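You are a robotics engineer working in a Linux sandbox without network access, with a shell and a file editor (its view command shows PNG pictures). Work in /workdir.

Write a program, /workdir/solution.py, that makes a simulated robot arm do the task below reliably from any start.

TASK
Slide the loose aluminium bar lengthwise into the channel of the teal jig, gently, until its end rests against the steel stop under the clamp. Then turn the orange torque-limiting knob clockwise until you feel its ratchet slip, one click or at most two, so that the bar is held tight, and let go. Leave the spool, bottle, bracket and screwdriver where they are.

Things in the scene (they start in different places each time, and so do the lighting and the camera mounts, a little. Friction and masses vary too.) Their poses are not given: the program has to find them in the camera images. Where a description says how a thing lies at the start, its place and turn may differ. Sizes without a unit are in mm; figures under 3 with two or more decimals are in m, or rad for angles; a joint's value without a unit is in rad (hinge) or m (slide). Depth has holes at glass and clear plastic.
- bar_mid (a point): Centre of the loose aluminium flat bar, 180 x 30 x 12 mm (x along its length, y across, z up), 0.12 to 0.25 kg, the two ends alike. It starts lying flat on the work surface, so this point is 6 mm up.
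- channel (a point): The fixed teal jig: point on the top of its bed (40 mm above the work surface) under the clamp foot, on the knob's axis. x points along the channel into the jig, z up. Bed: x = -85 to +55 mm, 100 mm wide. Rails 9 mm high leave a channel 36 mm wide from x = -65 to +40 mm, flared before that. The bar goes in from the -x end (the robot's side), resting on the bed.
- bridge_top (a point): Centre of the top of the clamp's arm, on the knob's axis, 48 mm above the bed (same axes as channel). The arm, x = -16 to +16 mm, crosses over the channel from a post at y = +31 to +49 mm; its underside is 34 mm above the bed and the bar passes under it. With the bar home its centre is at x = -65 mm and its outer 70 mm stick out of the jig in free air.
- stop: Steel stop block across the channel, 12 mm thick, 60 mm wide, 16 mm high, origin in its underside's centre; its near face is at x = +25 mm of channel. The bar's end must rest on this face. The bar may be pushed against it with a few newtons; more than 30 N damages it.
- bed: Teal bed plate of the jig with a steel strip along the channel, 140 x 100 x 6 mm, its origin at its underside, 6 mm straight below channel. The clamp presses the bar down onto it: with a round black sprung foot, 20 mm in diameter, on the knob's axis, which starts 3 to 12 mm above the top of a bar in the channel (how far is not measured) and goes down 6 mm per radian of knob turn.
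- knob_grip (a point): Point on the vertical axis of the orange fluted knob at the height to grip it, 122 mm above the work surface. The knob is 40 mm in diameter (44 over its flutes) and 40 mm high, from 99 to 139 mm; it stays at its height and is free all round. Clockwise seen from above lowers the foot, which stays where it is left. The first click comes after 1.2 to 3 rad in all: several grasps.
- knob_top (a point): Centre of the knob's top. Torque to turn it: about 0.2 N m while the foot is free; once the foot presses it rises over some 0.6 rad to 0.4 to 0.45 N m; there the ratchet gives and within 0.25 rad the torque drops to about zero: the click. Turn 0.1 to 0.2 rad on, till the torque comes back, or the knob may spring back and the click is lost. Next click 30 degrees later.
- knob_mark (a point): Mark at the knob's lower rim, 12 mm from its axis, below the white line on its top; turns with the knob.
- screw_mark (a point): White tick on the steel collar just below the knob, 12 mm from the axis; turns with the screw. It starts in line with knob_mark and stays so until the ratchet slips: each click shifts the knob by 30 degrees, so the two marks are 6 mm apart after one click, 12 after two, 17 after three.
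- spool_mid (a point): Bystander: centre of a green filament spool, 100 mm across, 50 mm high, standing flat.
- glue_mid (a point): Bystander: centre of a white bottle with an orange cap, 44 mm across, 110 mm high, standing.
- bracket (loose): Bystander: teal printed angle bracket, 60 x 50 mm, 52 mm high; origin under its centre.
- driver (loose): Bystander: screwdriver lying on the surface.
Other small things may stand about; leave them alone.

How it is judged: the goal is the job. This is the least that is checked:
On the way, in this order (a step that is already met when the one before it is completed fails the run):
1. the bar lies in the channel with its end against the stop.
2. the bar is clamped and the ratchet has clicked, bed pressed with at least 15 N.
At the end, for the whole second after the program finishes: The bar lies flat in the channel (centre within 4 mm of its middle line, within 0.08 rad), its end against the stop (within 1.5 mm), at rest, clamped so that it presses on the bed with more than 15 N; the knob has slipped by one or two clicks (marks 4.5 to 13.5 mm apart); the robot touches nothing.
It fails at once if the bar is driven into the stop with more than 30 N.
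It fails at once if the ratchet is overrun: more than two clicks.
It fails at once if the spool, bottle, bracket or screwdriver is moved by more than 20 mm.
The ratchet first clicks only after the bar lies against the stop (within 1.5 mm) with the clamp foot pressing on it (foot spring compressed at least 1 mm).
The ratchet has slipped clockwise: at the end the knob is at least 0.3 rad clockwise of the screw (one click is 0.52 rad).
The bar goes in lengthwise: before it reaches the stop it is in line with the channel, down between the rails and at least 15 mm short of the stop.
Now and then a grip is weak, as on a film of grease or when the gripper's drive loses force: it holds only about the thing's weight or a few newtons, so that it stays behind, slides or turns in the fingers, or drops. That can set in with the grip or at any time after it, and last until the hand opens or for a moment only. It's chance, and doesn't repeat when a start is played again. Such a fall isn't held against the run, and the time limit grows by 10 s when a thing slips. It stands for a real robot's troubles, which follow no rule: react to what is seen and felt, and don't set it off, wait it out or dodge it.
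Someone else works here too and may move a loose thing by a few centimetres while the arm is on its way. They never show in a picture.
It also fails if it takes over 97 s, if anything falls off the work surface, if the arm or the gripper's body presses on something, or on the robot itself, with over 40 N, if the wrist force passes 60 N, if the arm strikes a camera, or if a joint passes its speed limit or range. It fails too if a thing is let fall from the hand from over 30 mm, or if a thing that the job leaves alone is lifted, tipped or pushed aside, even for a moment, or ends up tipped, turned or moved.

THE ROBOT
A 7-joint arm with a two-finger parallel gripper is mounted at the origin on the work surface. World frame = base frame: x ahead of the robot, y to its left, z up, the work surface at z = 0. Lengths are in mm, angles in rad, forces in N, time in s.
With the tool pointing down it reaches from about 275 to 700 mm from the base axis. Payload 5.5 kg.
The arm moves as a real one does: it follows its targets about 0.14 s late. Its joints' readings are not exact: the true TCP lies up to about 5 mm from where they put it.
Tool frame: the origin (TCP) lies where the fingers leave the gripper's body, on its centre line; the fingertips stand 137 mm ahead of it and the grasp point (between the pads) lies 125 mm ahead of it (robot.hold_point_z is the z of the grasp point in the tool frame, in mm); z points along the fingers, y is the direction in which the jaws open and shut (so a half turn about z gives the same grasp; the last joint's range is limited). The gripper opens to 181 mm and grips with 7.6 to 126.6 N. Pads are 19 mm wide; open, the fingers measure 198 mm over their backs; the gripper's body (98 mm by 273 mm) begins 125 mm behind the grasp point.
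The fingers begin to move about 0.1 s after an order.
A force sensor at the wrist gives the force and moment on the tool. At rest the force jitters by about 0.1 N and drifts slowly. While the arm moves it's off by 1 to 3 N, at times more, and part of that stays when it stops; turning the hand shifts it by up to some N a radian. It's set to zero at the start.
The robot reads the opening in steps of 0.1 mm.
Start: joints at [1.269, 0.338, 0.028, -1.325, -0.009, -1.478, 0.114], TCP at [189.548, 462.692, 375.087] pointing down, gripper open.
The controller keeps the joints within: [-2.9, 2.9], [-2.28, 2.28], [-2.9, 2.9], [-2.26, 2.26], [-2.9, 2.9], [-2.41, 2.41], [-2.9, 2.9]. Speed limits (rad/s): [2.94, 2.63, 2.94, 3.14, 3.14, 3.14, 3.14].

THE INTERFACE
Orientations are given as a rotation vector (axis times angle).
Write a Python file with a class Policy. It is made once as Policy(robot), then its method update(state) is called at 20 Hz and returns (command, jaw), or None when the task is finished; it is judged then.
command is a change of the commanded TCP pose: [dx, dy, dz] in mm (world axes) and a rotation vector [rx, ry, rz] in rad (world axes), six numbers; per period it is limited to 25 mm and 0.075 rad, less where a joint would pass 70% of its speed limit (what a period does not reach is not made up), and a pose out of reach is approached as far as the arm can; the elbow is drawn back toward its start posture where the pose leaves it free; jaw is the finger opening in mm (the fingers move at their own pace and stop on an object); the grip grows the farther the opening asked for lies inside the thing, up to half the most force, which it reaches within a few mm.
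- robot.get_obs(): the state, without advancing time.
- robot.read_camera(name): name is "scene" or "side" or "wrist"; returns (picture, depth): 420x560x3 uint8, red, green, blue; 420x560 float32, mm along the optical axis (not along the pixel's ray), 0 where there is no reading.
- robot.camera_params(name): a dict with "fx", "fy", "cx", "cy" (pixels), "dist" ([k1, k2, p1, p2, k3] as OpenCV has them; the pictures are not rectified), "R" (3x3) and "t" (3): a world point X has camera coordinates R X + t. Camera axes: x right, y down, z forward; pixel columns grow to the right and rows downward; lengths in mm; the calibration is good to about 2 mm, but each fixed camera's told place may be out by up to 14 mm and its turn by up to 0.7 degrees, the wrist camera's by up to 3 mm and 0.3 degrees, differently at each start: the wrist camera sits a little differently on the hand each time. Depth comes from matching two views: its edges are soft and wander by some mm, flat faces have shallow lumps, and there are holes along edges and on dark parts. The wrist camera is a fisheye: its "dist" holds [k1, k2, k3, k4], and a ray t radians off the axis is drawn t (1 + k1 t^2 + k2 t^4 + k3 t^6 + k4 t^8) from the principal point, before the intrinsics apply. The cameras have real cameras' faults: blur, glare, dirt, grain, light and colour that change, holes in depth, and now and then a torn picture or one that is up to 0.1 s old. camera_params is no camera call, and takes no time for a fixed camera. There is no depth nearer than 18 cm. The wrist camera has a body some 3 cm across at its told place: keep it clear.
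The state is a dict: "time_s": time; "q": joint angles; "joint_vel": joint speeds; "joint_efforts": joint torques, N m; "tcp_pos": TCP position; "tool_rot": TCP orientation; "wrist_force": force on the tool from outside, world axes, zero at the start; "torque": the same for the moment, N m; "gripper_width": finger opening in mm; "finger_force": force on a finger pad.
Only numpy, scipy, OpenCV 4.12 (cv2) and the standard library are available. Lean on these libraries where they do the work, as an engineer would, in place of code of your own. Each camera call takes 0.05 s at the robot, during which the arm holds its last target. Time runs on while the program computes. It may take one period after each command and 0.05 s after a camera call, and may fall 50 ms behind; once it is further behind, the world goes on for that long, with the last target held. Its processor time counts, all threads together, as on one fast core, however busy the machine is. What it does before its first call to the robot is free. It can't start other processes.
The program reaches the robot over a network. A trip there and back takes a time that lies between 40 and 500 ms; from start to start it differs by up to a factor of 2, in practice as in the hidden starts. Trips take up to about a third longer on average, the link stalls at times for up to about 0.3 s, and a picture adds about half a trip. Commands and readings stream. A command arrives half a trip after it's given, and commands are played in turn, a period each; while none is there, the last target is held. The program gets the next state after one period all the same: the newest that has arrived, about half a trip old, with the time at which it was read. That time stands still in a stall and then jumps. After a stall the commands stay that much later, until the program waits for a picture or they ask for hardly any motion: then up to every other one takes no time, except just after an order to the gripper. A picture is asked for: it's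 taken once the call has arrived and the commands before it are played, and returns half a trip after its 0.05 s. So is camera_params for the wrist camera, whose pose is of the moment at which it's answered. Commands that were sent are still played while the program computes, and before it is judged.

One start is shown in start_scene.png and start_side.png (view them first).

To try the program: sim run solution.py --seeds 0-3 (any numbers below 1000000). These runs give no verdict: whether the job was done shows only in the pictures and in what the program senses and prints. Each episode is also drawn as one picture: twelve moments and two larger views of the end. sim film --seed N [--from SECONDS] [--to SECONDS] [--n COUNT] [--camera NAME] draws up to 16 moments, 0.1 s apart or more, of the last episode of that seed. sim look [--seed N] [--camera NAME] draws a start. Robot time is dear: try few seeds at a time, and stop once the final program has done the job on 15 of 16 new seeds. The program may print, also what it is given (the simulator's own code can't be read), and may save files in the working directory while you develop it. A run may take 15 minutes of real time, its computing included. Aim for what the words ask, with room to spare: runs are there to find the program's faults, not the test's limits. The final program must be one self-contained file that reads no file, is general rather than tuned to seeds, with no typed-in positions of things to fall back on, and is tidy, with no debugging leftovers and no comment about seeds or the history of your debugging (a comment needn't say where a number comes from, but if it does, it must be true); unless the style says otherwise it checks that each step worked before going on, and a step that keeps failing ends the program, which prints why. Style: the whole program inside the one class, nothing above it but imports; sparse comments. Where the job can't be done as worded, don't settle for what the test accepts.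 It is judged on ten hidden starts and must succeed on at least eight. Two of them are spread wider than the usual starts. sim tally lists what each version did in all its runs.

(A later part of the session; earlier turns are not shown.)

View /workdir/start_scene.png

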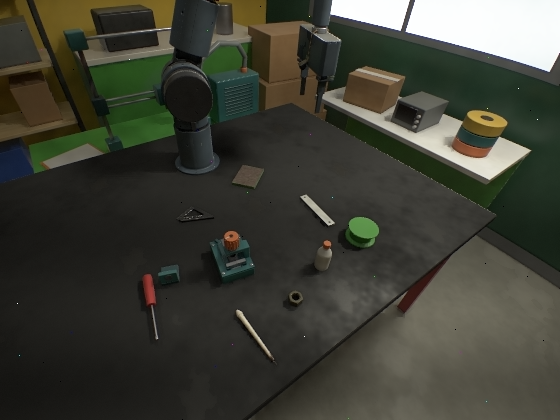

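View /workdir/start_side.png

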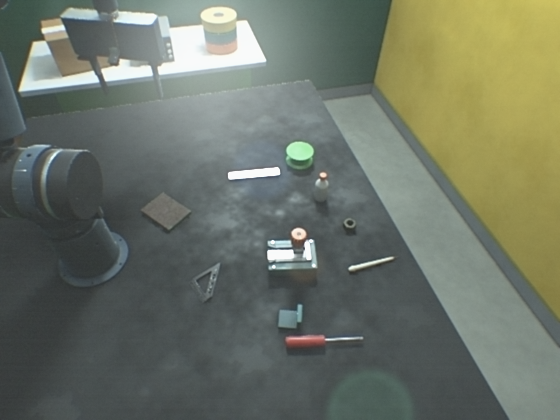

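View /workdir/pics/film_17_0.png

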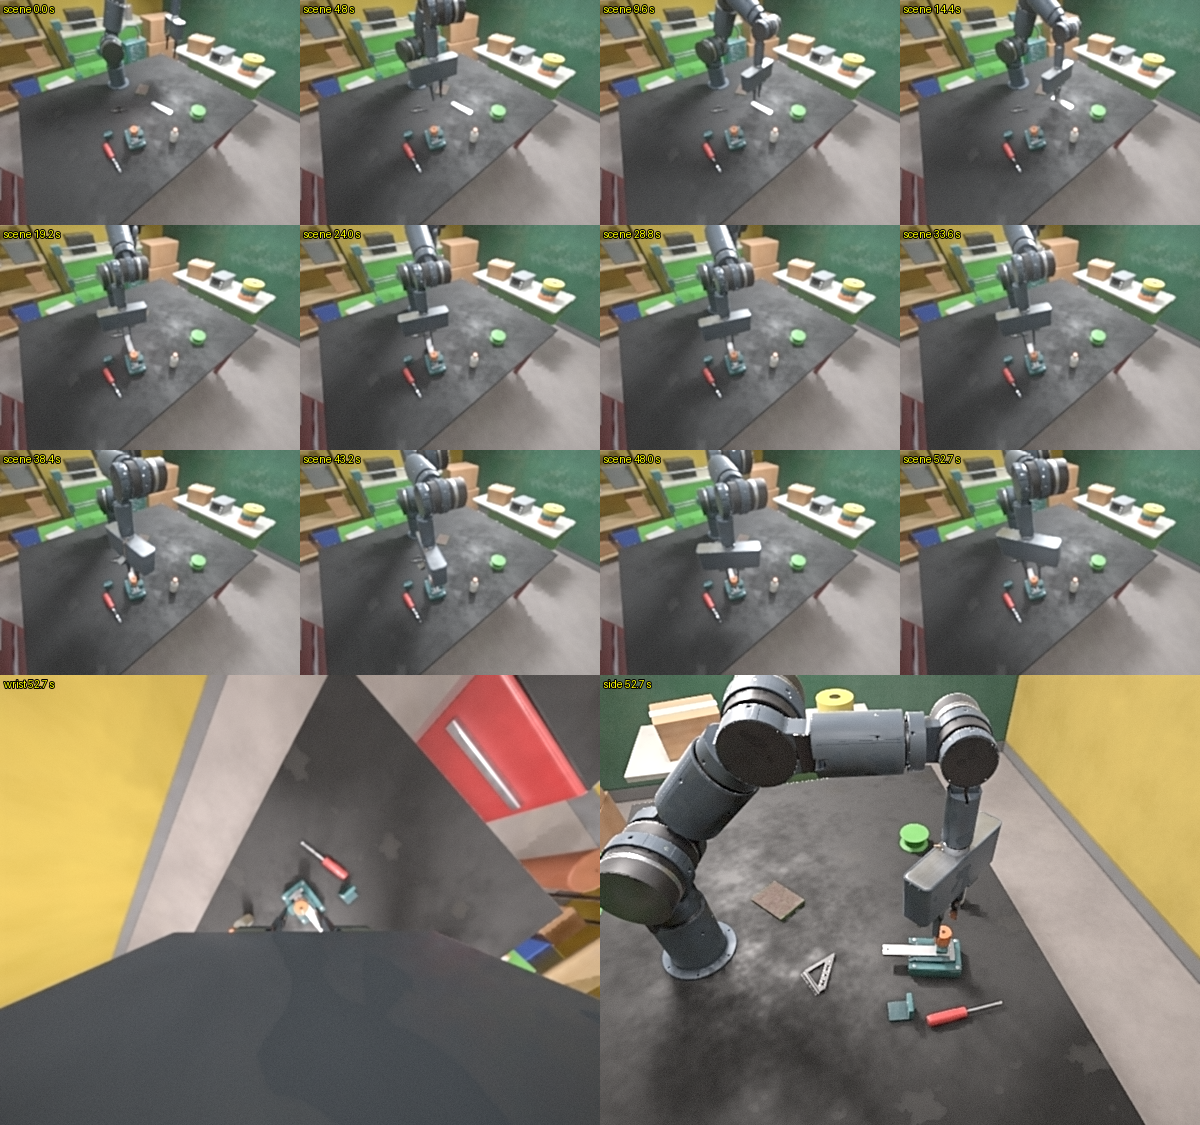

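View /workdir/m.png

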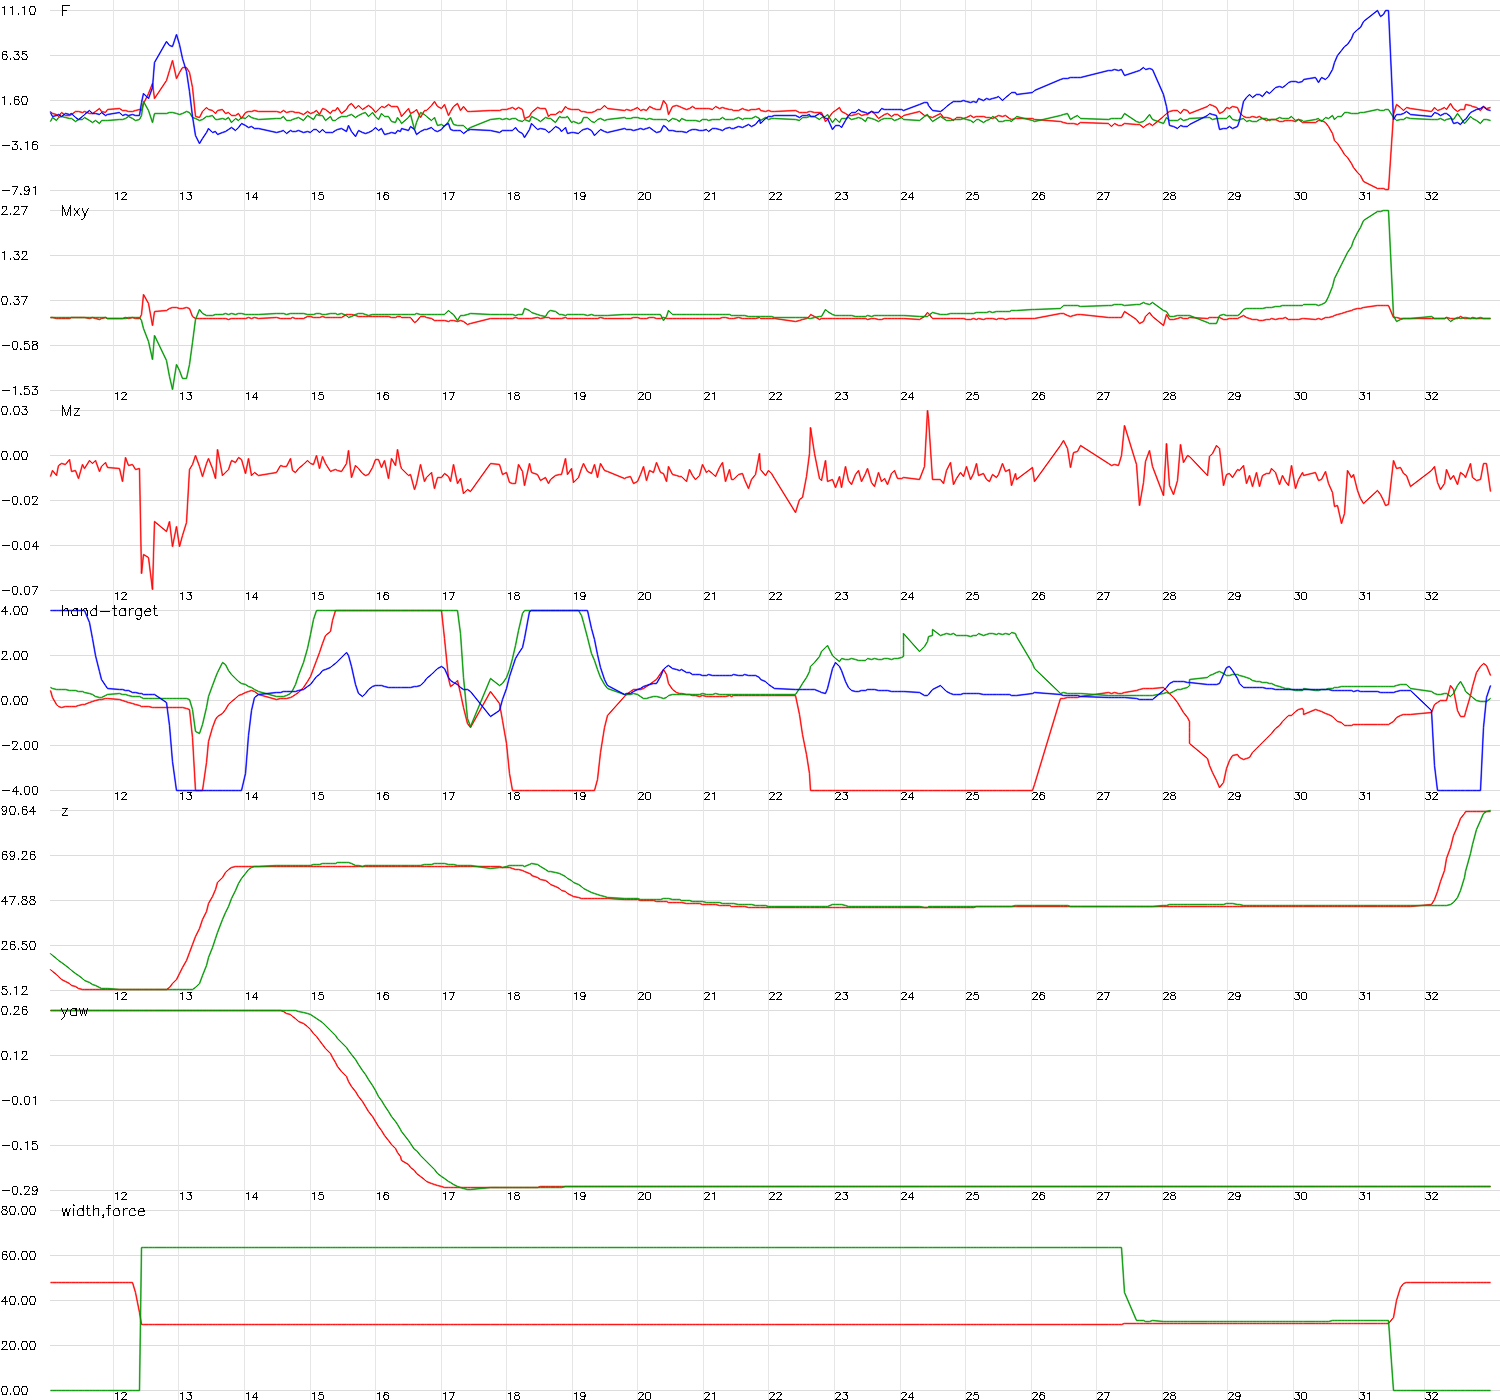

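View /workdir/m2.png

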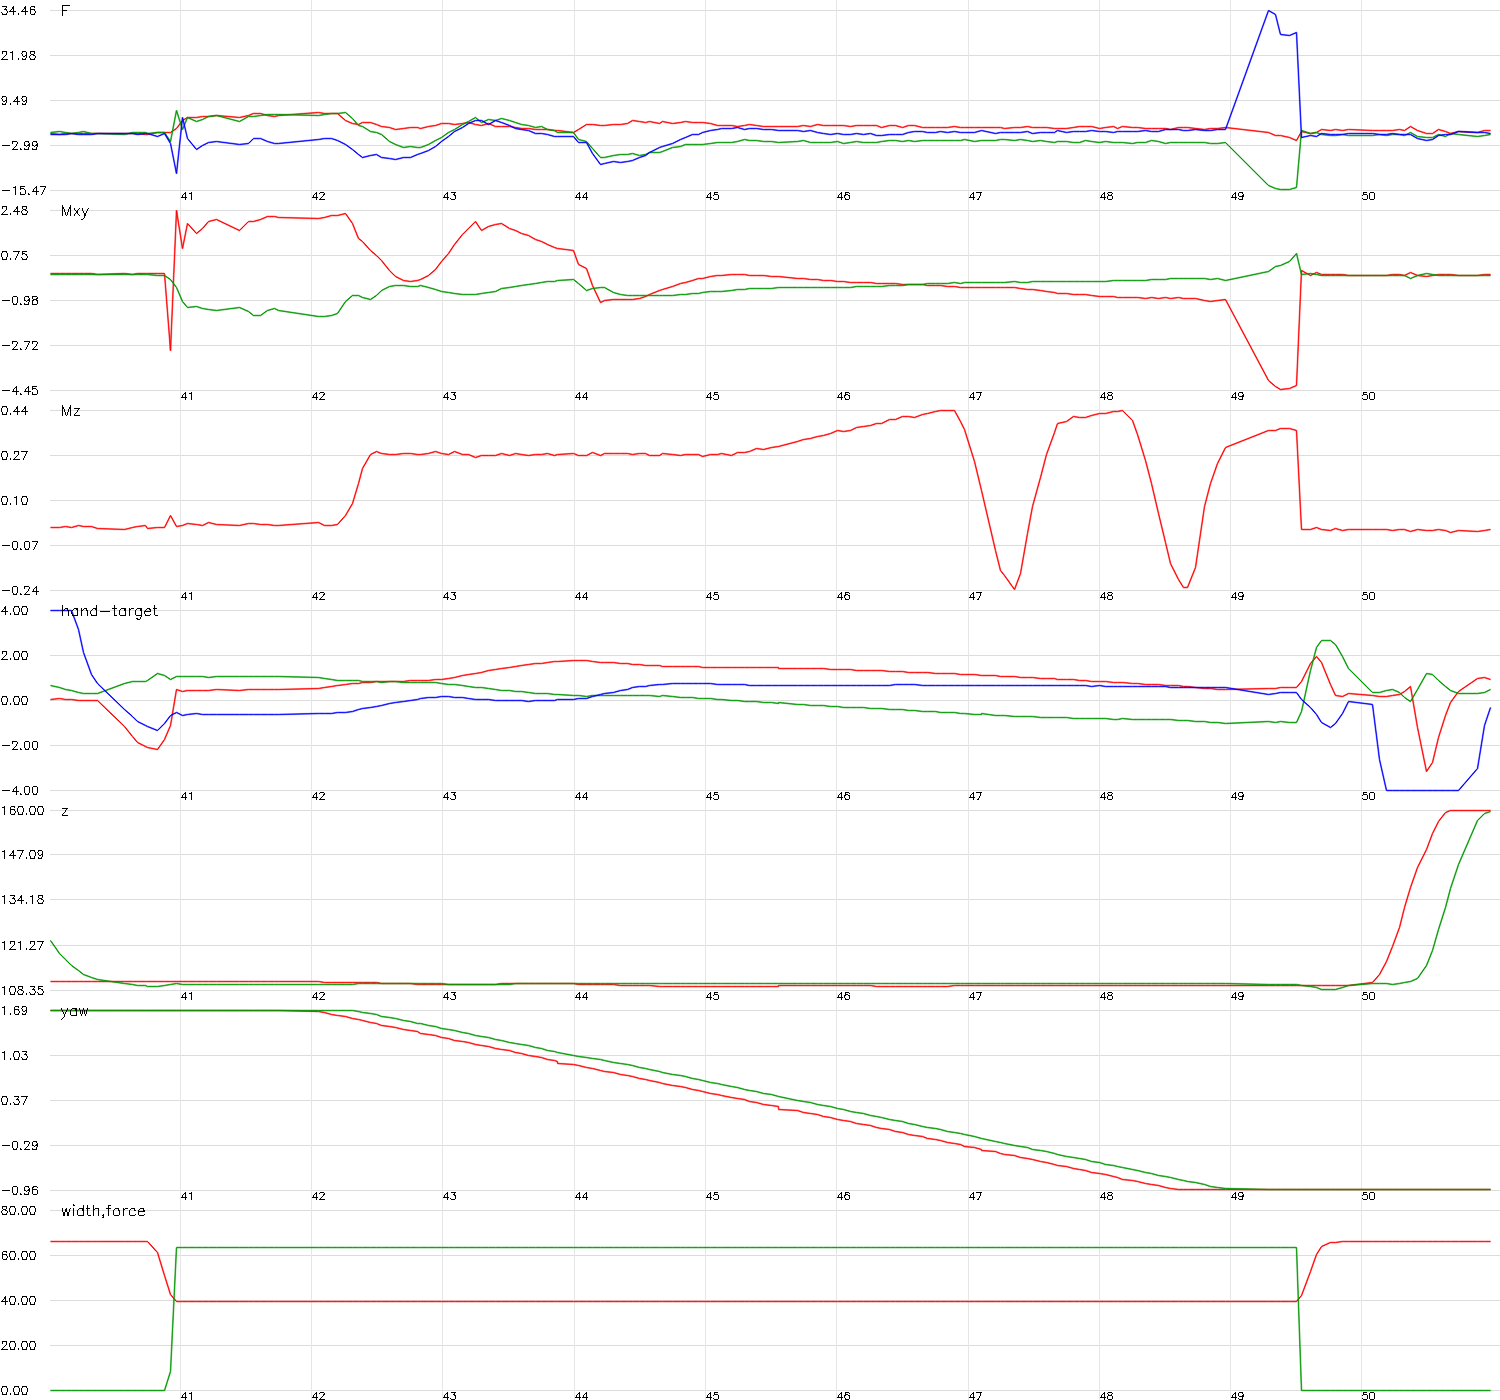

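```bash
cd /workdir; cat > solution.py <<'E'
from types import SimpleNamespace

import cv2
import numpy as np
from scipy.optimize import least_squares
from scipy.spatial.transform import Rotation
from scipy.stats import siegelslopes


class Policy:
    """Slides the bar into the jig and clamps it. Units: mm, rad, N, N m, s.

    A pose is [x, y, z, yaw]. The hand always points down and its pose is that of the point
    between the fingertips. The jig's pose is that of "channel". The bar's is the centre of
    its top, followed by its slope; its front is the end that goes into the jig.
    """

    PERIOD = 0.05
    FINGER = 137.0
    BAR_LENGTH, BAR_WIDTH, BAR_HEIGHT = 180.0, 30.0, 12.0
    BED_HEIGHT, KNOB_TOP = 40.0, 139.0
    MOUTH_X, STOP_X = -85.0, 25.0
    GRIP_BACK = 43.0  # behind the bar's centre, so that the fingers stay outside the jig
    BAR_JAW, KNOB_JAW = 48.0, 66.0
    TRAVEL_Z = 156.0
    LEVEL = 0.045  # largest slope of a bar that counts as level

    def __init__(self, robot):
        cv2.setNumThreads(1)
        self.robot = robot
        self.steps = self.job()
        self.state = self.target = self.mount = self.jig = None
        self.jaw = self.BAR_JAW
        self.light_jaw = self.BAR_WIDTH
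        self.rays = {}

    def update(self, state):
        self.state = state
        try:
            return next(self.steps, None)
        except RuntimeError as error:
            self.say(f"giving up: {error}")
            return None

    def say(self, text):
        print(f"{self.state['time_s']:5.1f} s  {text}")

    def job(self):
        self.target = self.hand()
        self.mount = self.find_mount()
        self.jig, bar = self.survey()
        yield from self.measure_jig()
        yield from self.load(bar)
        yield from self.clamp()

    # Finding the jig and the bar

    def survey(self):
        centre = np.array([520.0, 0.0])  # of the work area
        for _ in range(3):
            views = [self.photo(name) for name in ("scene", "side")]
            match, jig = max((self.search_jig(v, centre, 450, 5.0, 0.0, 1.2) for v in views),
                             key=lambda found: found[0])
            contrast, bar = max((self.search_bar(v, centre, 510, self.BAR_HEIGHT) for v in views),
                                key=lambda found: found[0])
            if match > 0.35 and contrast > 0.12:
                return jig, bar
        raise RuntimeError("the fixed cameras do not show the jig and the bar")

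    def measure_jig(self):
        for x, y in ((-115, 0), (-100, -20), (-130, 20)):
            yield from self.travel(self.compose(self.jig, [x, y, 0, 0]))
            view = yield from self.look()
            _, rough = self.search_jig(view, self.jig[:2], 160, 2.5, self.jig[3], 0.2)
            jig = self.fit_jig(view, rough)
            if jig is not None:
                self.jig = jig
                self.say("jig at ({:.0f}, {:.0f}, {:.0f}), turned {:.2f}".format(*jig))
                return
        raise RuntimeError("the wrist camera cannot make out the jig")

    def locate(self, guess):
        for x, y in ((0, 0), (-25, -25), (20, 25), (-70, 0)):
            yield from self.travel(self.compose(self.grip_pose(guess, 0), [x, y, 0, 0]))
            view = yield from self.look()
            bar = self.find_bar(view, guess)
            if bar is not None:
                return bar
        raise RuntimeError("the wrist camera cannot make out the bar")

    # Loading the bar

    def load(self, bar):
        """Each round looks how the bar lies and does what that calls for."""
        free_spot, felt_stop = None, False
        for _ in range(8):
            bar = yield from self.locate(bar)
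            gap = self.STOP_X - self.front_of(bar)
            if felt_stop and self.on_bed(bar) and abs(gap) < 3.5:
                self.say(f"the bar lies against the stop (the camera makes the gap {gap:.1f} mm)")
                return
            felt_stop = False
            bar, held = yield from self.take(bar)
            if held is None:
                continue
            if self.on_bed(bar):
                felt_stop = yield from self.slide_home(held, self.tare)
            elif self.on_table(bar) and abs(held[0] - self.GRIP_BACK) < 6:
                free_spot = self.target if free_spot is None else free_spot
                felt_stop, held = yield from self.insert(held, free_spot)
            elif free_spot is None:
                raise RuntimeError("the bar does not lie flat within reach")
            else:
                self.say("the bar lies awkwardly: moving it to where it was")
                yield from self.withdraw(held)
                yield from self.set_down(free_spot)
            bar = np.r_[self.compose(self.target, held), 0.0]
            yield from self.grip(self.BAR_JAW)
        raise RuntimeError("the bar could not be brought to the stop")

    def front_of(self, bar):
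        return self.relative(self.jig, self.compose(bar, [self.BAR_LENGTH / 2, 0, 0, 0]))[0]

    def on_table(self, bar):
        return abs(bar[4]) < self.LEVEL and bar[2] < self.BAR_HEIGHT + 10

    def on_bed(self, bar):
        _, y, z, yaw = self.relative(self.jig, bar)
        return (abs(y) < 6 and abs(z - self.BAR_HEIGHT) < 6 and abs(self.wrap(yaw)) < 0.08
                and abs(bar[4]) < self.LEVEL)

    def grip_pose(self, bar, depth):
        """The hand's pose with the fingertips that far below the bar's top."""
        for x in np.arange(-self.GRIP_BACK, 60, 4):
            pose = self.compose(bar, [x, 0, x * bar[4], 0])
            if self.reachable(pose - [0, 0, self.BAR_HEIGHT, 0]):
                break
        return pose - [0, 0, depth, 0]

    def take(self, bar):
        """Grips the bar. Returns its pose, and its pose in the hand or None."""
        for _ in range(3):
            above = self.grip_pose(bar, -13)
            yield from self.move(self.at_height(above, self.target[2]))
            yield from self.move(above)
            # A last look from just above, since the bar may have been moved meanwhile.
            view = yield from self.look()
            seen = self.find_bar(view, bar)
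            if seen is None:
                self.say("the bar is not where it was")
                return bar, None
            bar = seen
            miss = self.relative(above, self.grip_pose(bar, -13))
            if np.abs(miss[:3]).max() < 6 and abs(miss[3]) < 0.08:
                break
            self.say("the bar has been moved")
            yield from self.move(self.at_height(self.target, self.TRAVEL_Z))
        else:
            return bar, None
        # Beside the jig the gripper's body comes down to the knob's top: grip less deeply.
        knob = self.relative(above, self.jig)
        depth = 6.5 if abs(knob[0]) < 78 and abs(knob[1]) < 165 else 8.5
        yield from self.move(self.grip_pose(bar, depth - 6), speed=50)
        if not (yield from self.try_move(self.grip_pose(bar, depth), speed=8, limit=6)):
            self.say("touched something on the way down")
            yield from self.move(self.at_height(self.target, self.hand()[2] + 2), limit=50)
        yield from self.settle()
        self.tare = self.wrench()
        yield from self.grip(self.BAR_WIDTH - 8)
        if not self.holding():
            self.say("missed the bar")
            yield from self.grip(self.BAR_JAW)
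            return bar, None
        self.light_jaw = self.state["gripper_width"] + 0.2
        return bar, np.r_[self.relative(self.hand(), bar)[:3], 0.0]

    def holding(self):
        return abs(self.state["gripper_width"] - self.BAR_WIDTH) < 3

    def hand_for(self, held, front, lift):
        """The hand's pose for the bar's front end at x = front, that far above the bed."""
        bar = self.compose(self.jig, [front - self.BAR_LENGTH / 2, 0, self.BAR_HEIGHT + lift, 0])
        return self.compose(bar, self.relative(held, np.zeros(4)))

    def lined_up(self, held, front, lift):
        """Like hand_for, but farther in where the arm cannot come so near its base."""
        while front < -25 and not self.reachable(self.hand_for(held, front, lift)):
            front += 2
        return self.hand_for(held, front, lift)

    def gate(self, held):
        return self.lined_up(held, self.MOUTH_X - 15, 16)

    def corner(self, goal):
        """A way point that keeps the bar clear of the jig between its side and its mouth."""
        back, ahead = sorted((self.relative(self.jig, p) for p in (self.target, goal)),
                             key=lambda p: p[0])
        if abs(ahead[1]) > 30:
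            return self.compose(self.jig, [back[0], ahead[1], back[2], 0])
        return None

    def insert(self, held, free_spot):
        """Carries the bar to the jig and slides it in. Returns whether it met the stop."""
        gate = self.gate(held)
        yield from self.move(self.at_height(self.target, gate[2]), speed=80, limit=40)
        seen, view = yield from self.check_hold(held)
        if seen is not None:
            held = seen
            arrived = yield from self.try_move(gate, 150, self.corner(gate), 10, self.holding)
            seen, view = (yield from self.check_hold(held)) if arrived else (None, None)
        if seen is not None:
            held = seen
            jig = self.fit_jig(view, self.jig)
            self.jig = self.jig if jig is None else jig
            free = self.wrench()
            if (yield from self.land(held, free)):
                return (yield from self.slide_home(held, free)), held
            self.say("the bar did not land on the bed")
            if self.holding():
                yield from self.move(gate, speed=60, limit=55)
        if self.holding():
            self.say("the bar has slipped in the fingers: setting it down")
            yield from self.set_down(free_spot)
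        else:
            self.say("the bar has dropped")
        return False, held

    def check_hold(self, held):
        """Measures the bar in the hand. None if it has dropped, sagged or slid."""
        for _ in range(2):
            view = yield from self.look()
            if not self.holding():
                break
            expected = np.r_[self.compose(self.hand(), held), 0.0]
            bar = self.fit_bar(view, expected)
            if bar is not None and abs(bar[4]) < self.LEVEL:
                seen = self.relative(self.hand(), bar)
                if abs(seen[0] - self.GRIP_BACK) < 8 and abs(seen[2] - held[2]) < 5:
                    return self.at_height(seen, held[2]), view
        return None, view

    def land(self, held, free):
        entry = self.lined_up(held, -45, 4)
        via = self.at_height((self.target + entry) / 2, self.target[2] - 3)
        if not (yield from self.try_move(entry, 55, via, 12, self.holding)):
            return False
        yield from self.settle()
        while (self.wrench() - free)[2] < 1.2:
            if self.target[2] < entry[2] - 9 or not self.holding():
                return False
            yield self.command(self.target - [0, 0, 2.5 * self.PERIOD, 0])
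        return True

    def slide_home(self, held, free):
        """Slides the bar along the bed, held so lightly that it gives before any harm is done."""
        yield from self.grip(self.light_jaw)
        home = self.hand_for(held, self.STOP_X, 0)
        way = self.relative(home, self.target)
        while way[0] < 6 and self.holding():
            load = self.wrench() - free
            short = -self.relative(home, self.hand())[0]
            if load[0] < -4.5:
                yield self.command(self.compose(self.target, [-0.3, 0, 0, 0]))
                yield from self.hold(0.1)
                self.say(f"the bar is stopped {short:.1f} mm before its expected place")
                if short > 15:
                    yield from self.grip(self.BAR_WIDTH - 8)
                    yield from self.move(self.lined_up(held, -45, 4), speed=30, limit=55)
                    yield from self.withdraw(held)
                    yield from self.set_down(self.free_spot)
                return short < 5
            speed = np.interp(-way[0], [2.5, 6, 18], [1.5, 5, 20])
            give = np.clip([0.15 * load[1], 0.25 * (load[2] - 1.5)], -1.0, 2.5)
            way[:3] += np.r_[speed, give] * self.PERIOD
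            way[1:3] = np.clip(way[1:3], -4, 4)
            yield self.command(self.compose(home, way))
        self.say("the bar stayed behind")
        return False

    def withdraw(self, held):
        """Draws the bar out from under the clamp and lifts it above the rails."""
        inside = self.front_of(self.compose(self.target, held)) + 35
        if inside > 0:
            yield from self.move(self.compose(self.target, [-inside, 0, 1, 0]), speed=40, limit=40)
        yield from self.move(self.at_height(self.target, self.gate(held)[2]), speed=80, limit=40)

    def set_down(self, spot):
        above = self.at_height(spot, self.target[2])
        yield from self.try_move(above, 130, self.corner(above), 20, self.holding)
        if self.holding():
            self.jaw = self.light_jaw
            yield from self.hold(0.3)
            yield from self.move(self.at_height(self.target, spot[2] + 2), speed=50, limit=30)

    # Clamping

    def clamp(self):
        self.jaw = self.KNOB_JAW
        ahead = np.arctan2(self.jig[1], self.jig[0])
        first_yaw, last_yaw = ahead + 2.0, ahead - 2.3
        axis = yield from self.find_axis(first_yaw)
        doubtful = 0
        yaw = first_yaw
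        for _ in range(5):
            yield from self.move([*axis, self.jig[2] - self.BED_HEIGHT + 110, yaw], speed=70)
            yield from self.settle()
            peak, dip = yield from self.turn_knob(last_yaw)
            self.say(f"knob let go: torque up to {peak:.2f} N m, then down to {dip:.2f} N m")
            # Only the ratchet can pull the knob onward. A bare drop in torque may be the
            # fingers slipping, so it is tried again, but never often enough for three clicks.
            doubtful += peak > 0.35 and dip < peak / 2
            if dip < -0.05 or doubtful == 2:
                yield from self.move(self.at_height(self.target, self.TRAVEL_Z))
                yield from self.settle()
                self.say("clicked: done" if dip < -0.05 else "stopping, not sure of the click")
                return
            yaw = self.target[3] if self.target[3] > last_yaw + 3.5 - (peak > 0.35) * 2 else first_yaw
        raise RuntimeError("the ratchet does not click")

    def find_axis(self, last_yaw):
        """Sights the knob at two turns of the hand, which cancels the camera's offset."""
        rows, hubs = [], []
        for yaw in (self.jig[3], last_yaw):
            yield from self.travel([*self.jig[:3], yaw])
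            for _ in range(3):
                hub = self.find_hub((yield from self.look()))
                if hub is not None:
                    rows.append(np.hstack([np.eye(2), self.spin(yaw)[:2, :2]]))
                    hubs.append(hub)
                    break
        if len(hubs) < 2:
            self.say("the knob's hub is unclear: going by the jig's outline")
            return self.jig[:2]
        return np.linalg.solve(np.vstack(rows), np.hstack(hubs))[:2]

    def turn_knob(self, last_yaw):
        """One grasp, turned until the torque falls. Returns its peak and the dip after it."""
        free = self.wrench()
        self.jaw = 30.0
        yield from self.hold(0.4)
        peak, dip, release_yaw = 0.0, np.inf, last_yaw
        carrying_yaw = self.target[3]
        # The fingers open while the hand still turns: an arm that halts strains the knob.
        for _ in range(400):
            load, yaw = self.wrench() - free, self.hand()[3]
            if self.jaw == self.KNOB_JAW and self.state["gripper_width"] > 50:
                break
            if self.state["gripper_width"] < 42 and self.state["finger_force"] > 5:
                peak = max(peak, load[5])
                if peak > 0.3:
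                    dip = min(dip, load[5])
            if load[5] > 0.12:
                carrying_yaw = yaw
            if dip < peak / 2:
                release_yaw = max(release_yaw, yaw - 0.27)
            if (self.target[3] < release_yaw or carrying_yaw - yaw > 0.45
                    or np.linalg.norm(load[:3]) > 35):
                self.jaw = self.KNOB_JAW
            give = np.clip(0.15 * load[:3], -5, 5)
            yield self.command(self.compose(self.target, np.r_[give, -0.38] * self.PERIOD))
        return peak, min(dip, peak)

    # Motion

    def hand(self):
        axes = Rotation.from_rotvec(self.state["tool_rot"]).as_matrix()
        yaw = np.arctan2(axes[1, 0], axes[0, 0])
        if self.target is not None:
            yaw = self.target[3] + self.wrap(yaw - self.target[3])
        return np.r_[self.state["tcp_pos"] + self.FINGER * axes[:, 2], yaw]

    def wrench(self):
        """Force and moment on the hand: x along the pads, y across the jaws, z up."""
        axes = self.spin(self.hand()[3])
        return np.r_[self.state["wrist_force"] @ axes, self.state["torque"] @ axes]

    @staticmethod
    def reachable(pose):
        """The elbow's range keeps the hand from the base, the more so the lower it is."""
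        return np.hypot(pose[0], pose[1]) > 326 - 0.53 * pose[2]

    def command(self, pose):
        step = pose - self.target
        self.target = np.array(pose, float)
        return np.r_[step[:3], 0.0, 0.0, step[3]], self.jaw

    def hold(self, seconds):
        for _ in range(round(seconds / self.PERIOD)):
            yield self.command(self.target)

    def try_move(self, goal, speed, via=None, limit=20, check=lambda: True):
        """Moves smoothly. If the force changes by limit or the check fails, stops: False."""
        start, goal, force = self.target, np.array(goal, float), self.state["wrist_force"]
        via = (start + goal) / 2 if via is None else np.r_[via[:3], (start[3] + goal[3]) / 2]
        length = np.linalg.norm((via - start)[:3]) + np.linalg.norm((goal - via)[:3])
        seconds = max(1.5 * length / speed, 1.2 * abs(goal[3] - start[3]), np.sqrt(length / 130))
        count = int(seconds / self.PERIOD) + 1
        u = np.linspace(0, 1, 50)[:, None]
        curve = (1 - u) ** 3 * start + 3 * u * (1 - u) * via + u ** 3 * goal
        run = np.r_[0, np.cumsum(np.linalg.norm(np.diff(curve, axis=0), axis=1))]
        for t in np.arange(1, count + 1) / count:
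            if np.linalg.norm(self.state["wrist_force"] - force) > limit or not check():
                stopped = self.hand()
                for left in range(6, 0, -1):
                    yield self.command(self.target + (stopped - self.target) / left)
                yield from self.settle()
                return False
            done = run[-1] * t * t * (3 - 2 * t)
            yield self.command(np.array([np.interp(done, run, column) for column in curve.T]))
        return True

    def move(self, goal, speed=170, limit=20):
        if not (yield from self.try_move(goal, speed, limit=limit)):
            raise RuntimeError("the hand has run into something")

    def travel(self, goal):
        if self.target[2] < self.TRAVEL_Z - 1:
            yield from self.move(self.at_height(self.target, self.TRAVEL_Z))
        yield from self.move(self.at_height(goal, self.TRAVEL_Z), speed=320)

    def settle(self):
        """Waits until the commands on their way are played and the state shows the result."""
        yield from self.hold(0.3)
        self.robot.camera_params("wrist")
        self.refresh()

    def refresh(self):
        self.state = self.robot.get_obs()
        # Motion that the controller had to leave out is never made up.
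        miss = self.hand() - self.target
        if np.linalg.norm(miss[:3]) > 7 and np.abs(self.state["joint_vel"]).max() < 0.05:
            self.target = self.hand()

    def grip(self, opening):
        stroke = abs(self.state["gripper_width"] - opening)
        self.jaw = opening
        yield from self.hold(stroke / 120)
        yield from self.settle()

    def look(self):
        yield from self.hold(0.35)
        return self.photo("wrist")

    # Geometry

    @staticmethod
    def wrap(angle, period=2 * np.pi):
        return (angle + period / 2) % period - period / 2

    @staticmethod
    def spin(yaw):
        return Rotation.from_euler("z", yaw).as_matrix()

    @staticmethod
    def at_height(pose, z):
        return np.array([pose[0], pose[1], z, pose[3]])

    def compose(self, frame, pose):
        return np.r_[self.to_world(frame, np.asarray(pose[:3], float)), frame[3] + pose[3]]

    def relative(self, frame, pose):
        return np.r_[self.to_local(frame, pose[:3]), pose[3] - frame[3]]

    def to_world(self, frame, points):
        return points @ self.spin(frame[3]).T + frame[:3]

    def to_local(self, frame, points):
        return (points - frame[:3]) @ self.spin(frame[3])

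    @staticmethod
    def grid(centre, half, cell, z):
        """Points of a level square; rows run along y, columns along x."""
        x, y = np.meshgrid(*(np.arange(-half, half + cell / 2, cell) + c for c in centre))
        return np.dstack([x, y, np.full_like(x, z)])

    @staticmethod
    def plane(points):
        """Coefficients of z = a x + b y + c through the bulk of the points."""
        rows = np.c_[points[:, :2], np.ones(len(points))]
        fit = np.array([0, 0, np.median(points[:, 2])])
        for band in (20, 8, 4):
            near = np.abs(rows @ fit - points[:, 2]) < band
            fit = np.linalg.lstsq(rows[near], points[near, 2], rcond=None)[0]
        return fit

    @staticmethod
    def rectangle(x0, x1, half_width):
        """Spots along a rectangle's sides, and their outward normals."""
        xs = np.arange(x0 + 7, x1 - 5, 6.0)
        ys = np.linspace(7 - half_width, half_width - 7, max(5, int(half_width / 3)))
        rows = [[x, s * half_width, 0, 0, s, 0] for s in (-1, 1) for x in xs]
        rows += [[x, y, 0, s, 0, 0] for x, s in ((x0, -1), (x1, 1)) for y in ys]
        return np.hsplit(np.array(rows), 2)

    # Vision

    def find_mount(self):
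        """The wrist camera's parameters in the tool's frame."""
        lens = self.robot.camera_params("wrist")
        state = self.robot.get_obs()
        tool = Rotation.from_rotvec(state["tool_rot"]).as_matrix()
        return dict(lens, R=lens["R"] @ tool, t=lens["t"] + lens["R"] @ state["tcp_pos"])

    def photo(self, name):
        picture, depth = self.robot.read_camera(name)
        self.refresh()
        return self.develop(name, picture, depth)

    def develop(self, name, picture, depth):
        """A view: world points, colour channels, and a way to read those at world points."""
        if name == "wrist":
            lens, model = self.mount, cv2.fisheye
            turn = lens["R"] @ Rotation.from_rotvec(self.state["tool_rot"]).as_matrix().T
            shift = lens["t"] - turn @ self.state["tcp_pos"]
        else:
            lens, model = self.robot.camera_params(name), cv2
            turn, shift = lens["R"], lens["t"]
        matrix = np.array([[lens["fx"], 0, lens["cx"]], [0, lens["fy"], lens["cy"]], [0, 0, 1]])
        dist = np.asarray(lens["dist"], float)
        if name not in self.rays:
            pixels = np.indices(depth.shape, float)[::-1].reshape(2, -1).T.copy()
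            flat = model.undistortPoints(pixels[:, None], matrix, dist)[:, 0]
            self.rays[name] = np.c_[flat, np.ones(len(flat))]
        valid = depth.ravel() > 0
        cloud = (self.rays[name][valid] * depth.ravel()[valid, None] - shift) @ turn
        cloud = cloud[(np.abs(cloud[:, 2] - 60) < 110) & (np.hypot(*cloud[:, :2].T) > 150)]
        table = cloud[(np.abs(cloud[:, :2] - [500, 0]) < 350).all(1)][::7]
        if name != "wrist" and len(table) > 100:
            cloud[:, 2] -= np.c_[cloud[:, :2], np.ones(len(cloud))] @ self.plane(table)

        # The brightest glare burns to black or blue inside a white rim.
        white = (picture[..., 2] > 225).astype(np.uint8)
        ringed = cv2.morphologyEx(white, cv2.MORPH_CLOSE, np.ones((25, 25), np.uint8)) > 0
        colour = picture.astype(np.float32)
        colour[ringed & (picture[..., 0] < 25)] = 245

        def sample(image, points):
            local = points.reshape(-1, 1, 3) @ turn.T + shift
            pixels = model.projectPoints(local, np.zeros(3), np.zeros(3), matrix, dist)[0]
            pixels = pixels.reshape(-1, points.shape[-2], 2).astype(np.float32)
            values = cv2.remap(image, pixels, None, cv2.INTER_LINEAR, None, cv2.BORDER_REPLICATE)
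            return values.reshape(points.shape[:-1])

        return SimpleNamespace(cloud=cloud, sample=sample, grey=colour.mean(2),
                               red=colour[..., 0].copy(), teal=colour @ np.float32([-1.5, 1, 1]))

    def table_height(self, view, place):
        points = view.cloud[::3] - [*place[:2], 0]
        points = points[(np.hypot(*points[:, :2].T) < 180) & (np.abs(points[:, 2]) < 10)]
        return self.plane(points)[2] if len(points) > 200 else 0.0

    def search_jig(self, view, centre, half, cell, yaw, spread):
        """Matches the jig's outline and knob against a height map. Returns score and pose."""
        places = self.grid(centre, half, cell, self.BED_HEIGHT)
        cells = np.round((view.cloud[:, :2] - places[0, 0, :2]) / cell).astype(int)
        inside = ((cells >= 0) & (cells < len(places))).all(1)
        height = np.full(places.shape[:2], -99.0)
        np.maximum.at(height, tuple(cells[inside, ::-1].T), view.cloud[inside, 2])
        raised = np.float32(height > 25) - np.float32((height > -99) & (height < 15))
        patch = self.grid([0, 0], 125, cell, 0.0)
        disc = np.float32(np.hypot(patch[..., 0], patch[..., 1]) < 21)
        knob = cv2.filter2D(np.float32(np.abs(height - 133) < 16), -1, disc / disc.sum())
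        best = (-np.inf, None)
        for angle in np.linspace(yaw - spread, yaw + spread, 31):
            local = patch @ self.spin(angle)
            out = np.maximum(np.abs(local[..., 0] + 15) - 70, np.abs(local[..., 1]) - 50)
            kernel = np.float32(np.clip(-out / cell, -1, 1) * (np.abs(out) < 20))
            score = 0.7 * cv2.filter2D(raised, -1, kernel / np.abs(kernel).sum()) + 0.3 * knob
            _, top, _, (column, row) = cv2.minMaxLoc(score)
            if top > best[0]:
                best = (top, np.r_[places[row, column], angle])
        return best

    def search_bar(self, view, centre, half, z):
        """Finds the bright strip of the bar's size. Returns its contrast and pose."""
        cell = 3.0
        image = np.log(view.sample(view.grey, self.grid(centre, half, cell, z)) + 12)
        middle = (len(image) - 1) / 2
        best = (-np.inf, None)
        for angle in np.arange(-np.pi / 2, np.pi / 2, 0.065):
            warp = cv2.getRotationMatrix2D((middle, middle), np.degrees(angle), 1)
            turned = cv2.warpAffine(image, warp, image.shape, borderMode=cv2.BORDER_REPLICATE)
            lane, cap = cv2.blur(turned, (19, 3)), cv2.blur(turned, (3, 7))
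            strip = (np.minimum(np.roll(lane, 3, 0), np.roll(lane, -3, 0))
                     - np.maximum(np.roll(lane, 7, 0), np.roll(lane, -7, 0)))
            parts = [np.roll(strip, k, 1) for k in (-19, 0, 19)]
            parts += [np.roll(cap, 27 * k, 1) - np.roll(cap, 33 * k, 1) for k in (-1, 1)]
            score = 0.1 * sum(np.minimum(p, 0.8) for p in parts) + 0.5 * np.minimum.reduce(parts)
            _, top, _, spot = cv2.minMaxLoc(score[35:-35, 35:-35])
            if top > best[0]:
                offset = np.r_[(np.array(spot) + 35 - middle) * cell, z, 0]
                best = (top, np.r_[self.compose([*centre, 0, angle], offset), 0.0])
        return best

    def fit_outline(self, view, image, pose, spots, normals):
        """Shifts and turns pose so that the image darkens outward at the spots.

        Also returns the share of spots that agree: left, right, rear, front.
        """
        along = np.cross([0, 0, 1], normals)
        # Unknowns: shift, turn, and how far glare swells the ends and the sides.
        rows = np.c_[normals[:, :2], np.cross(spots, normals)[:, 2] / 100, np.abs(normals[:, :2])]
        prior = np.vstack([0.03 * np.eye(5), [0, 0, 0, 0.3, -0.3]])
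        swell = np.zeros(len(spots))
        for span in (8.0, 3.0):
            steps = np.arange(-span - 1, span + 1.1, 0.25)
            points = (spots[:, None, None]
                      + (swell[:, None] + steps)[:, None, :, None] * normals[:, None, None]
                      + np.arange(-4, 5, 2)[:, None, None] * along[:, None, None])
            profile = view.sample(image, self.to_world(pose, points)).mean(1)
            fall = cv2.GaussianBlur(profile[:, :-8] - profile[:, 8:], (0, 0), 2, sigmaY=0.01)
            offset, strength = steps[4:-4][fall.argmax(1)], fall.max(1)
            clear = (strength > max(0.25 * np.median(strength), 1.5)) & (np.abs(offset) < span)
            found = swell + offset
            system, wanted = np.vstack([rows[clear], prior]), np.r_[found[clear], np.zeros(6)]
            fit = np.zeros(5)
            for loss in ("soft_l1", "cauchy"):
                fit = least_squares(lambda p: system @ p - wanted, fit, lambda p: system.copy(),
                                    loss=loss, f_scale=0.7).x
            pose = self.compose(pose, [fit[0], fit[1], 0, fit[2] / 100])
            swell = rows[:, 3:] @ np.clip(fit[3:], -3, 4)
        good = clear & (np.abs(rows @ fit - found) < 1.3) & (-2 < fit[4] < 3.5)
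        sides = [normals[:, :2] @ n > 0.5 for n in ([0, 1], [0, -1], [-1, 0], [1, 0])]
        return pose, [good[side].sum() / max(side.sum(), 1) for side in sides]

    def fit_jig(self, view, pose):
        x, y, z = self.to_local(pose, view.cloud).T
        bed = ((np.abs(x + 15) < 62) & (np.abs(z) < 8)
               & ((np.abs(y) < 12) | (np.abs(np.abs(y) - 40) < 5)))
        if bed.sum() < 60:
            return None
        pose = self.at_height(pose, np.median(view.cloud[bed, 2]))
        spots, normals = self.rectangle(self.MOUTH_X, 55, 50)
        beside_post = (spots[:, 1] > 49) & (np.abs(spots[:, 0] - 5) < 32)
        shown = ~beside_post & (np.abs(spots[:, 1]) > 20)
        pose, (left, right, rear, front) = self.fit_outline(
            view, view.teal, pose, spots[shown], normals[shown])
        return pose if min(left, right, max(rear, front)) > 0.5 else None

    def bar_line(self, view, bar):
        """Takes the bar's height and slope from depth, unless glare has left too little."""
        x, y, z = self.to_local(bar, view.cloud).T
        top = ((np.abs(x) < 75) & (np.abs(y) < 8) & (np.abs(view.cloud[:, 2] - 42) < 36)
               & ~self.under_clamp(view.cloud))
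        if top.sum() < 40 or np.ptp(np.percentile(x[top], [10, 90])) < 25:
            return bar
        every = top.sum() // 150 + 1
        slope, rise = siegelslopes(z[top][::every], x[top][::every])
        return np.r_[self.at_height(bar, bar[2] + rise), slope]

    def under_clamp(self, points):
        x, y, _ = self.to_local(self.jig, points).T
        return (x > -40) & (x < 60) & (np.abs(y) < 50)

    def fit_bar(self, view, bar):
        bar = self.bar_line(view, bar)
        if self.on_table(bar):
            bar = np.r_[self.at_height(bar, self.table_height(view, bar) + self.BAR_HEIGHT), 0.0]
        elif self.on_bed(bar):
            bar = np.r_[self.at_height(bar, self.jig[2] + self.BAR_HEIGHT), 0.0]
        half = self.BAR_LENGTH / 2 / np.hypot(1, bar[4])
        spots, normals = self.rectangle(-half, half, self.BAR_WIDTH / 2)
        spots[:, 2] = bar[4] * spots[:, 0]
        shown = ~self.under_clamp(self.to_world(bar, spots))
        pose, (left, right, rear, front) = self.fit_outline(
            view, view.grey, bar, spots[shown], normals[shown])
        return np.r_[pose, bar[4]] if min(left, right, max(rear, front)) > 0.5 else None

    def slide_to_end(self, view, bar):
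        """Shifts a guess lengthwise to where the bar's rear end shows."""
        bar = self.bar_line(view, bar)
        shifts = np.arange(-45, 45.1, 0.5)
        x, y = np.meshgrid(shifts - self.BAR_LENGTH / 2 / np.hypot(1, bar[4]), np.arange(-10, 11, 2))
        profile = view.sample(view.grey, self.to_world(bar, np.dstack([x, y, bar[4] * x])))
        profile = np.median(profile, axis=0)
        shift = shifts[5:-5][np.argmax((profile[10:] - profile[:-10]) * profile[10:])]
        return np.r_[self.compose(bar, [shift, 0, shift * bar[4], 0]), bar[4]]

    def find_bar(self, view, guess):
        """Looks for the bar in line with the channel, then anywhere near the guess."""
        _, y, _, yaw = self.relative(self.jig, guess)
        if abs(y) < 10 and abs(yaw) < 0.1 and self.front_of(guess) > self.MOUTH_X:
            bar = self.fit_bar(view, self.slide_to_end(view, guess))
            if bar is not None:
                return bar
        for z in (self.BAR_HEIGHT, 32.0):
            _, rough = self.search_bar(view, guess[:2], 231, z)
            rough[3] = self.jig[3] + self.wrap(rough[3] - self.jig[3], np.pi)
            bar = self.fit_bar(view, rough)
            if bar is not None:
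                return bar
        return None

    def find_hub(self, view):
        """Centre of the dark hub in the knob's top."""
        places = self.grid(self.jig[:2], 22, 0.25, self.jig[2] - self.BED_HEIGHT + self.KNOB_TOP)
        radius = np.linalg.norm(self.grid([0, 0], 12, 0.25, 0.0), axis=2)
        match = cv2.matchTemplate(view.sample(view.red, places), np.float32(radius > 5),
                                  cv2.TM_CCOEFF_NORMED, mask=np.float32(radius < 12))
        _, score, _, (column, row) = cv2.minMaxLoc(np.nan_to_num(match, posinf=0))
        middle = len(radius) // 2
        return places[row + middle, column + middle, :2] if score > 0.65 else None
E
python3 - <<'E'
s=open('/workdir/solution.py').read()
s=s.replace("self.state = self.target = self.mount = self.jig = None","self.state = self.target = self.mount = self.jig = self.tare = self.free_spot = None")
s=s.replace("free_spot, felt_stop = None, False","felt_stop = False")
s=s.replace("""                free_spot = self.target if free_spot is None else free_spot
                felt_stop, held = yield from self.insert(held, free_spot)
            elif free_spot is None:""","""                if self.free_spot is None:
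                    self.free_spot = self.target
                felt_stop, held = yield from self.insert(held)
            elif self.free_spot is None:""")
s=s.replace("self.set_down(free_spot)","self.set_down()").replace("self.set_down(self.free_spot)","self.set_down()").replace("def insert(self, held, free_spot)","def insert(self, held)")
s=s.replace("""    def set_down(self, spot):
""","""    def set_down(self):
        \"\"\"Lays the bar where it was first picked up; a light grip lets it turn flat.\"\"\"
        spot = self.free_spot
""")
s=s.replace("self.slide_home(held, self.tare)","self.slide_home(held)").replace("            free = self.wrench()\n            if (yield from self.land(held, free)):\n                return (yield from self.slide_home(held, free)), held","            self.tare = self.wrench()\n            if (yield from self.land(held)):\n                return (yield from self.slide_home(held)), held")
s=s.replace("def land(self, held, free)","def land(self, held)").replace("def slide_home(self, held, free)","def slide_home(self, held)").replace("self.wrench() - free","self.wrench() - self.tare").replace("        free = self.wrench()\n        self.jaw = 30.0","        self.tare = self.wrench()\n        self.jaw = 30.0")
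open('/workdir/solution.py','w').write(s)
E
cat >> dev_tail.py <<'E'
    def fit_outline(s,view,image,pose,spots,normals):
        p,q=super().fit_outline(view,image,pose,spots,normals)
        s.say('      fit %s %s %s'%('jig' if image is view.teal else 'bar',np.round(p,2).tolist(),np.round(q,2).tolist())); return p,q
    def bar_line(s,view,bar):
        b=super().bar_line(view,bar); s.say('      line %s dz %.1f slope %.3f'%(b is not bar,b[2]-bar[2],b[4])); return b
    def find_hub(s,view):
        h=super().find_hub(view); s.say('      hub %s'%h); return h
    def land(s,held):
        ok=yield from super().land(held); s.say('      land %s held %s'%(np.round(s.relative(s.hand_for(held,-45,0),s.hand()),2).tolist(),np.round(held,3).tolist())); return ok
E
sh go.sh 1-3
```

```text
seed 1: ran (55.06 s, 1.45 s of it while the program computed)
  peaks (forces smoothed over 0.04 s; joint_speed as a share of its limit): {'wrist_N': 17.34, 'joint_speed': 0.37}
  printed:
      4.9 s        fit jig [514.13, -59.49, 39.82, 0.22] [1.0, 1.0, 1.0, 1.0]
      4.9 s  jig at (514, -59, 40), turned 0.22
      6.8 s        line True dz -0.9 slope -0.003
      6.8 s        fit bar [493.16, 72.03, 11.23, -0.11] [1.0, 1.0, 1.0, 1.0]
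      8.9 s        line True dz 0.1 slope -0.004
      8.9 s        fit bar [493.48, 72.23, 12.02, -0.11] [1.0, 1.0, 1.0, 1.0]
     13.1 s        line True dz -4.3 slope -0.097
     13.1 s        fit bar [495.11, 74.97, 63.79, -0.11] [0.96, 1.0, 1.0, 1.0]
     13.6 s        line True dz -3.9 slope -0.096
     13.6 s        fit bar [495.91, 75.59, 64.69, -0.11] [0.96, 1.0, 1.0, 1.0]
     13.6 s  the bar has slipped in the fingers: setting it down
     18.2 s        line True dz -0.1 slope -0.007
     18.2 s        fit bar [493.28, 75.06, 11.74, -0.11] [1.0, 1.0, 0.6, 1.0]
     20.1 s        line True dz 0.4 slope -0.003
     20.1 s        fit bar [494.69, 74.49, 12.4, -0.11] [1.0, 1.0, 1.0, 1.0]
     24.2 s        line True dz -0.2 slope -0.013
     24.2 s        fit bar [494.87, 76.68, 67.93, -0.13] [1.0, 1.0, 1.0, 1.0]
     28.3 s        line True dz -0.3 slope -0.013
     28.3 s        fit bar [328.33, -98.08, 68.02, 0.2] [0.82, 0.89, 1.0, 1.0]
     28.3 s        fit jig [513.23, -58.24, 39.39, 0.23] [0.82, 1.0, 0.7, 0.4]
     32.1 s        land [0.26, 0.19, 0.59, -0.0] held [43.139, 2.488, 8.148, -0.016]
     39.8 s  the bar is stopped -0.1 mm before its expected place
     42.2 s        line True dz -0.0 slope 0.010
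     42.2 s        line True dz 0.0 slope 0.010
     42.2 s        fit bar [448.09, -71.41, 51.39, 0.23] [1.0, 1.0, 1.0, 0.0]
     42.2 s  the bar lies against the stop (the camera makes the gap 1.4 mm)
     43.7 s        hub [513.22999632 -60.48545287]
     46.2 s        hub [514.72999632 -66.23545287]
     52.7 s  knob let go: torque up to 0.46 N m, then down to -0.21 N m
     53.7 s  clicked: done
    data/r_219267005.pkl
seed 2: ran (49.88 s, 1.43 s of it while the program computed)
  peaks (forces smoothed over 0.04 s; joint_speed as a share of its limit): {'wrist_N': 13.9, 'joint_speed': 0.37}; upsets: ['bar was moved 19 mm at 7.2 s']
  printed:
      5.6 s        fit jig [614.42, -137.51, 43.6, -0.26] [1.0, 1.0, 1.0, 1.0]
      5.6 s  jig at (614, -138, 44), turned -0.26
      8.3 s        line True dz 2.0 slope 0.003
      8.3 s        fit bar [459.09, 267.16, 14.13, 0.02] [1.0, 1.0, 1.0, 1.0]
     10.5 s        line True dz 1.8 slope -0.002
     10.5 s        fit bar [459.3, 267.67, 13.76, 0.02] [1.0, 1.0, 1.0, 1.0]
     14.9 s        line True dz -0.6 slope -0.017
     14.9 s        fit bar [459.41, 267.52, 71.41, 0.02] [0.79, 0.86, 1.0, 1.0]
     19.2 s        line True dz -0.7 slope -0.018
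     19.2 s        fit bar [431.47, -88.23, 70.41, -0.26] [0.86, 0.86, 1.0, 1.0]
     19.2 s        fit jig [612.64, -137.19, 40.87, -0.25] [0.82, 1.0, 0.7, 0.4]
     23.0 s        land [0.17, 0.3, 0.7, -0.0] held [43.116, 0.352, 8.184, -0.003]
     31.2 s  the bar is stopped -0.9 mm before its expected place
     33.5 s        line True dz 0.2 slope 0.002
     33.5 s        line True dz 0.0 slope 0.001
     33.5 s        fit bar [550.13, -121.1, 52.87, -0.25] [1.0, 1.0, 1.0, 0.0]
     33.5 s  the bar lies against the stop (the camera makes the gap -0.5 mm)
     35.1 s        hub [ 612.88781434 -137.18561123]
     38.2 s        hub [ 615.63781434 -141.68561123]
     47.4 s  knob let go: torque up to 0.44 N m, then down to -0.22 N m
     48.5 s  clicked: done
    data/r_219252552.pkl
seed 3: ran (44.47 s, 1.48 s of it while the program computed)
  peaks (forces smoothed over 0.04 s; joint_speed as a share of its limit): {'wrist_N': 26.39, 'joint_speed': 0.37}; upsets: ['bar was moved 25 mm at 3.1 s']
  printed:
      5.0 s        fit jig [552.38, -109.55, 43.71, 0.02] [1.0, 1.0, 1.0, 1.0]
      5.0 s  jig at (552, -110, 44), turned 0.02
      6.9 s        line True dz 3.0 slope -0.008
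      6.9 s        fit bar [431.05, 86.47, 15.07, -0.3] [1.0, 1.0, 1.0, 1.0]
      9.2 s        line True dz 2.7 slope -0.003
      9.2 s        fit bar [431.69, 86.08, 14.83, -0.3] [1.0, 1.0, 1.0, 1.0]
     13.4 s        line True dz -0.1 slope -0.013
     13.4 s        fit bar [432.26, 86.28, 71.91, -0.31] [0.82, 0.86, 1.0, 1.0]
     17.0 s        line True dz -0.1 slope -0.015
     17.0 s        fit bar [362.61, -113.09, 71.8, 0.01] [0.82, 1.0, 1.0, 1.0]
     17.0 s        fit jig [551.96, -107.59, 41.82, 0.02] [0.82, 1.0, 1.0, 0.6]
     20.9 s        land [0.35, 0.23, 0.58, -0.0] held [43.66, 0.561, 8.144, -0.01]
     28.9 s  the bar is stopped -0.8 mm before its expected place
     31.0 s        line True dz 0.5 slope 0.006
     31.0 s        line True dz -0.0 slope 0.006
     31.0 s        fit bar [485.58, -108.19, 53.82, 0.02] [1.0, 1.0, 1.0, 0.0]
     31.0 s  the bar lies against the stop (the camera makes the gap 1.4 mm)
     32.5 s        hub [ 551.70821967 -110.34037733]
     35.1 s        hub [ 551.95821967 -112.34037733]
     42.0 s  knob let go: torque up to 0.45 N m, then down to -0.23 N m
     43.1 s  clicked: done
    data/r_219249175.pkl
seed 1 drawn, picture: /workdir/pics/film_20_1.png
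seed 2 drawn, picture: /workdir/pics/film_20_2.png
seed 3 drawn, picture: /workdir/pics/film_20_3.png
3 run
```

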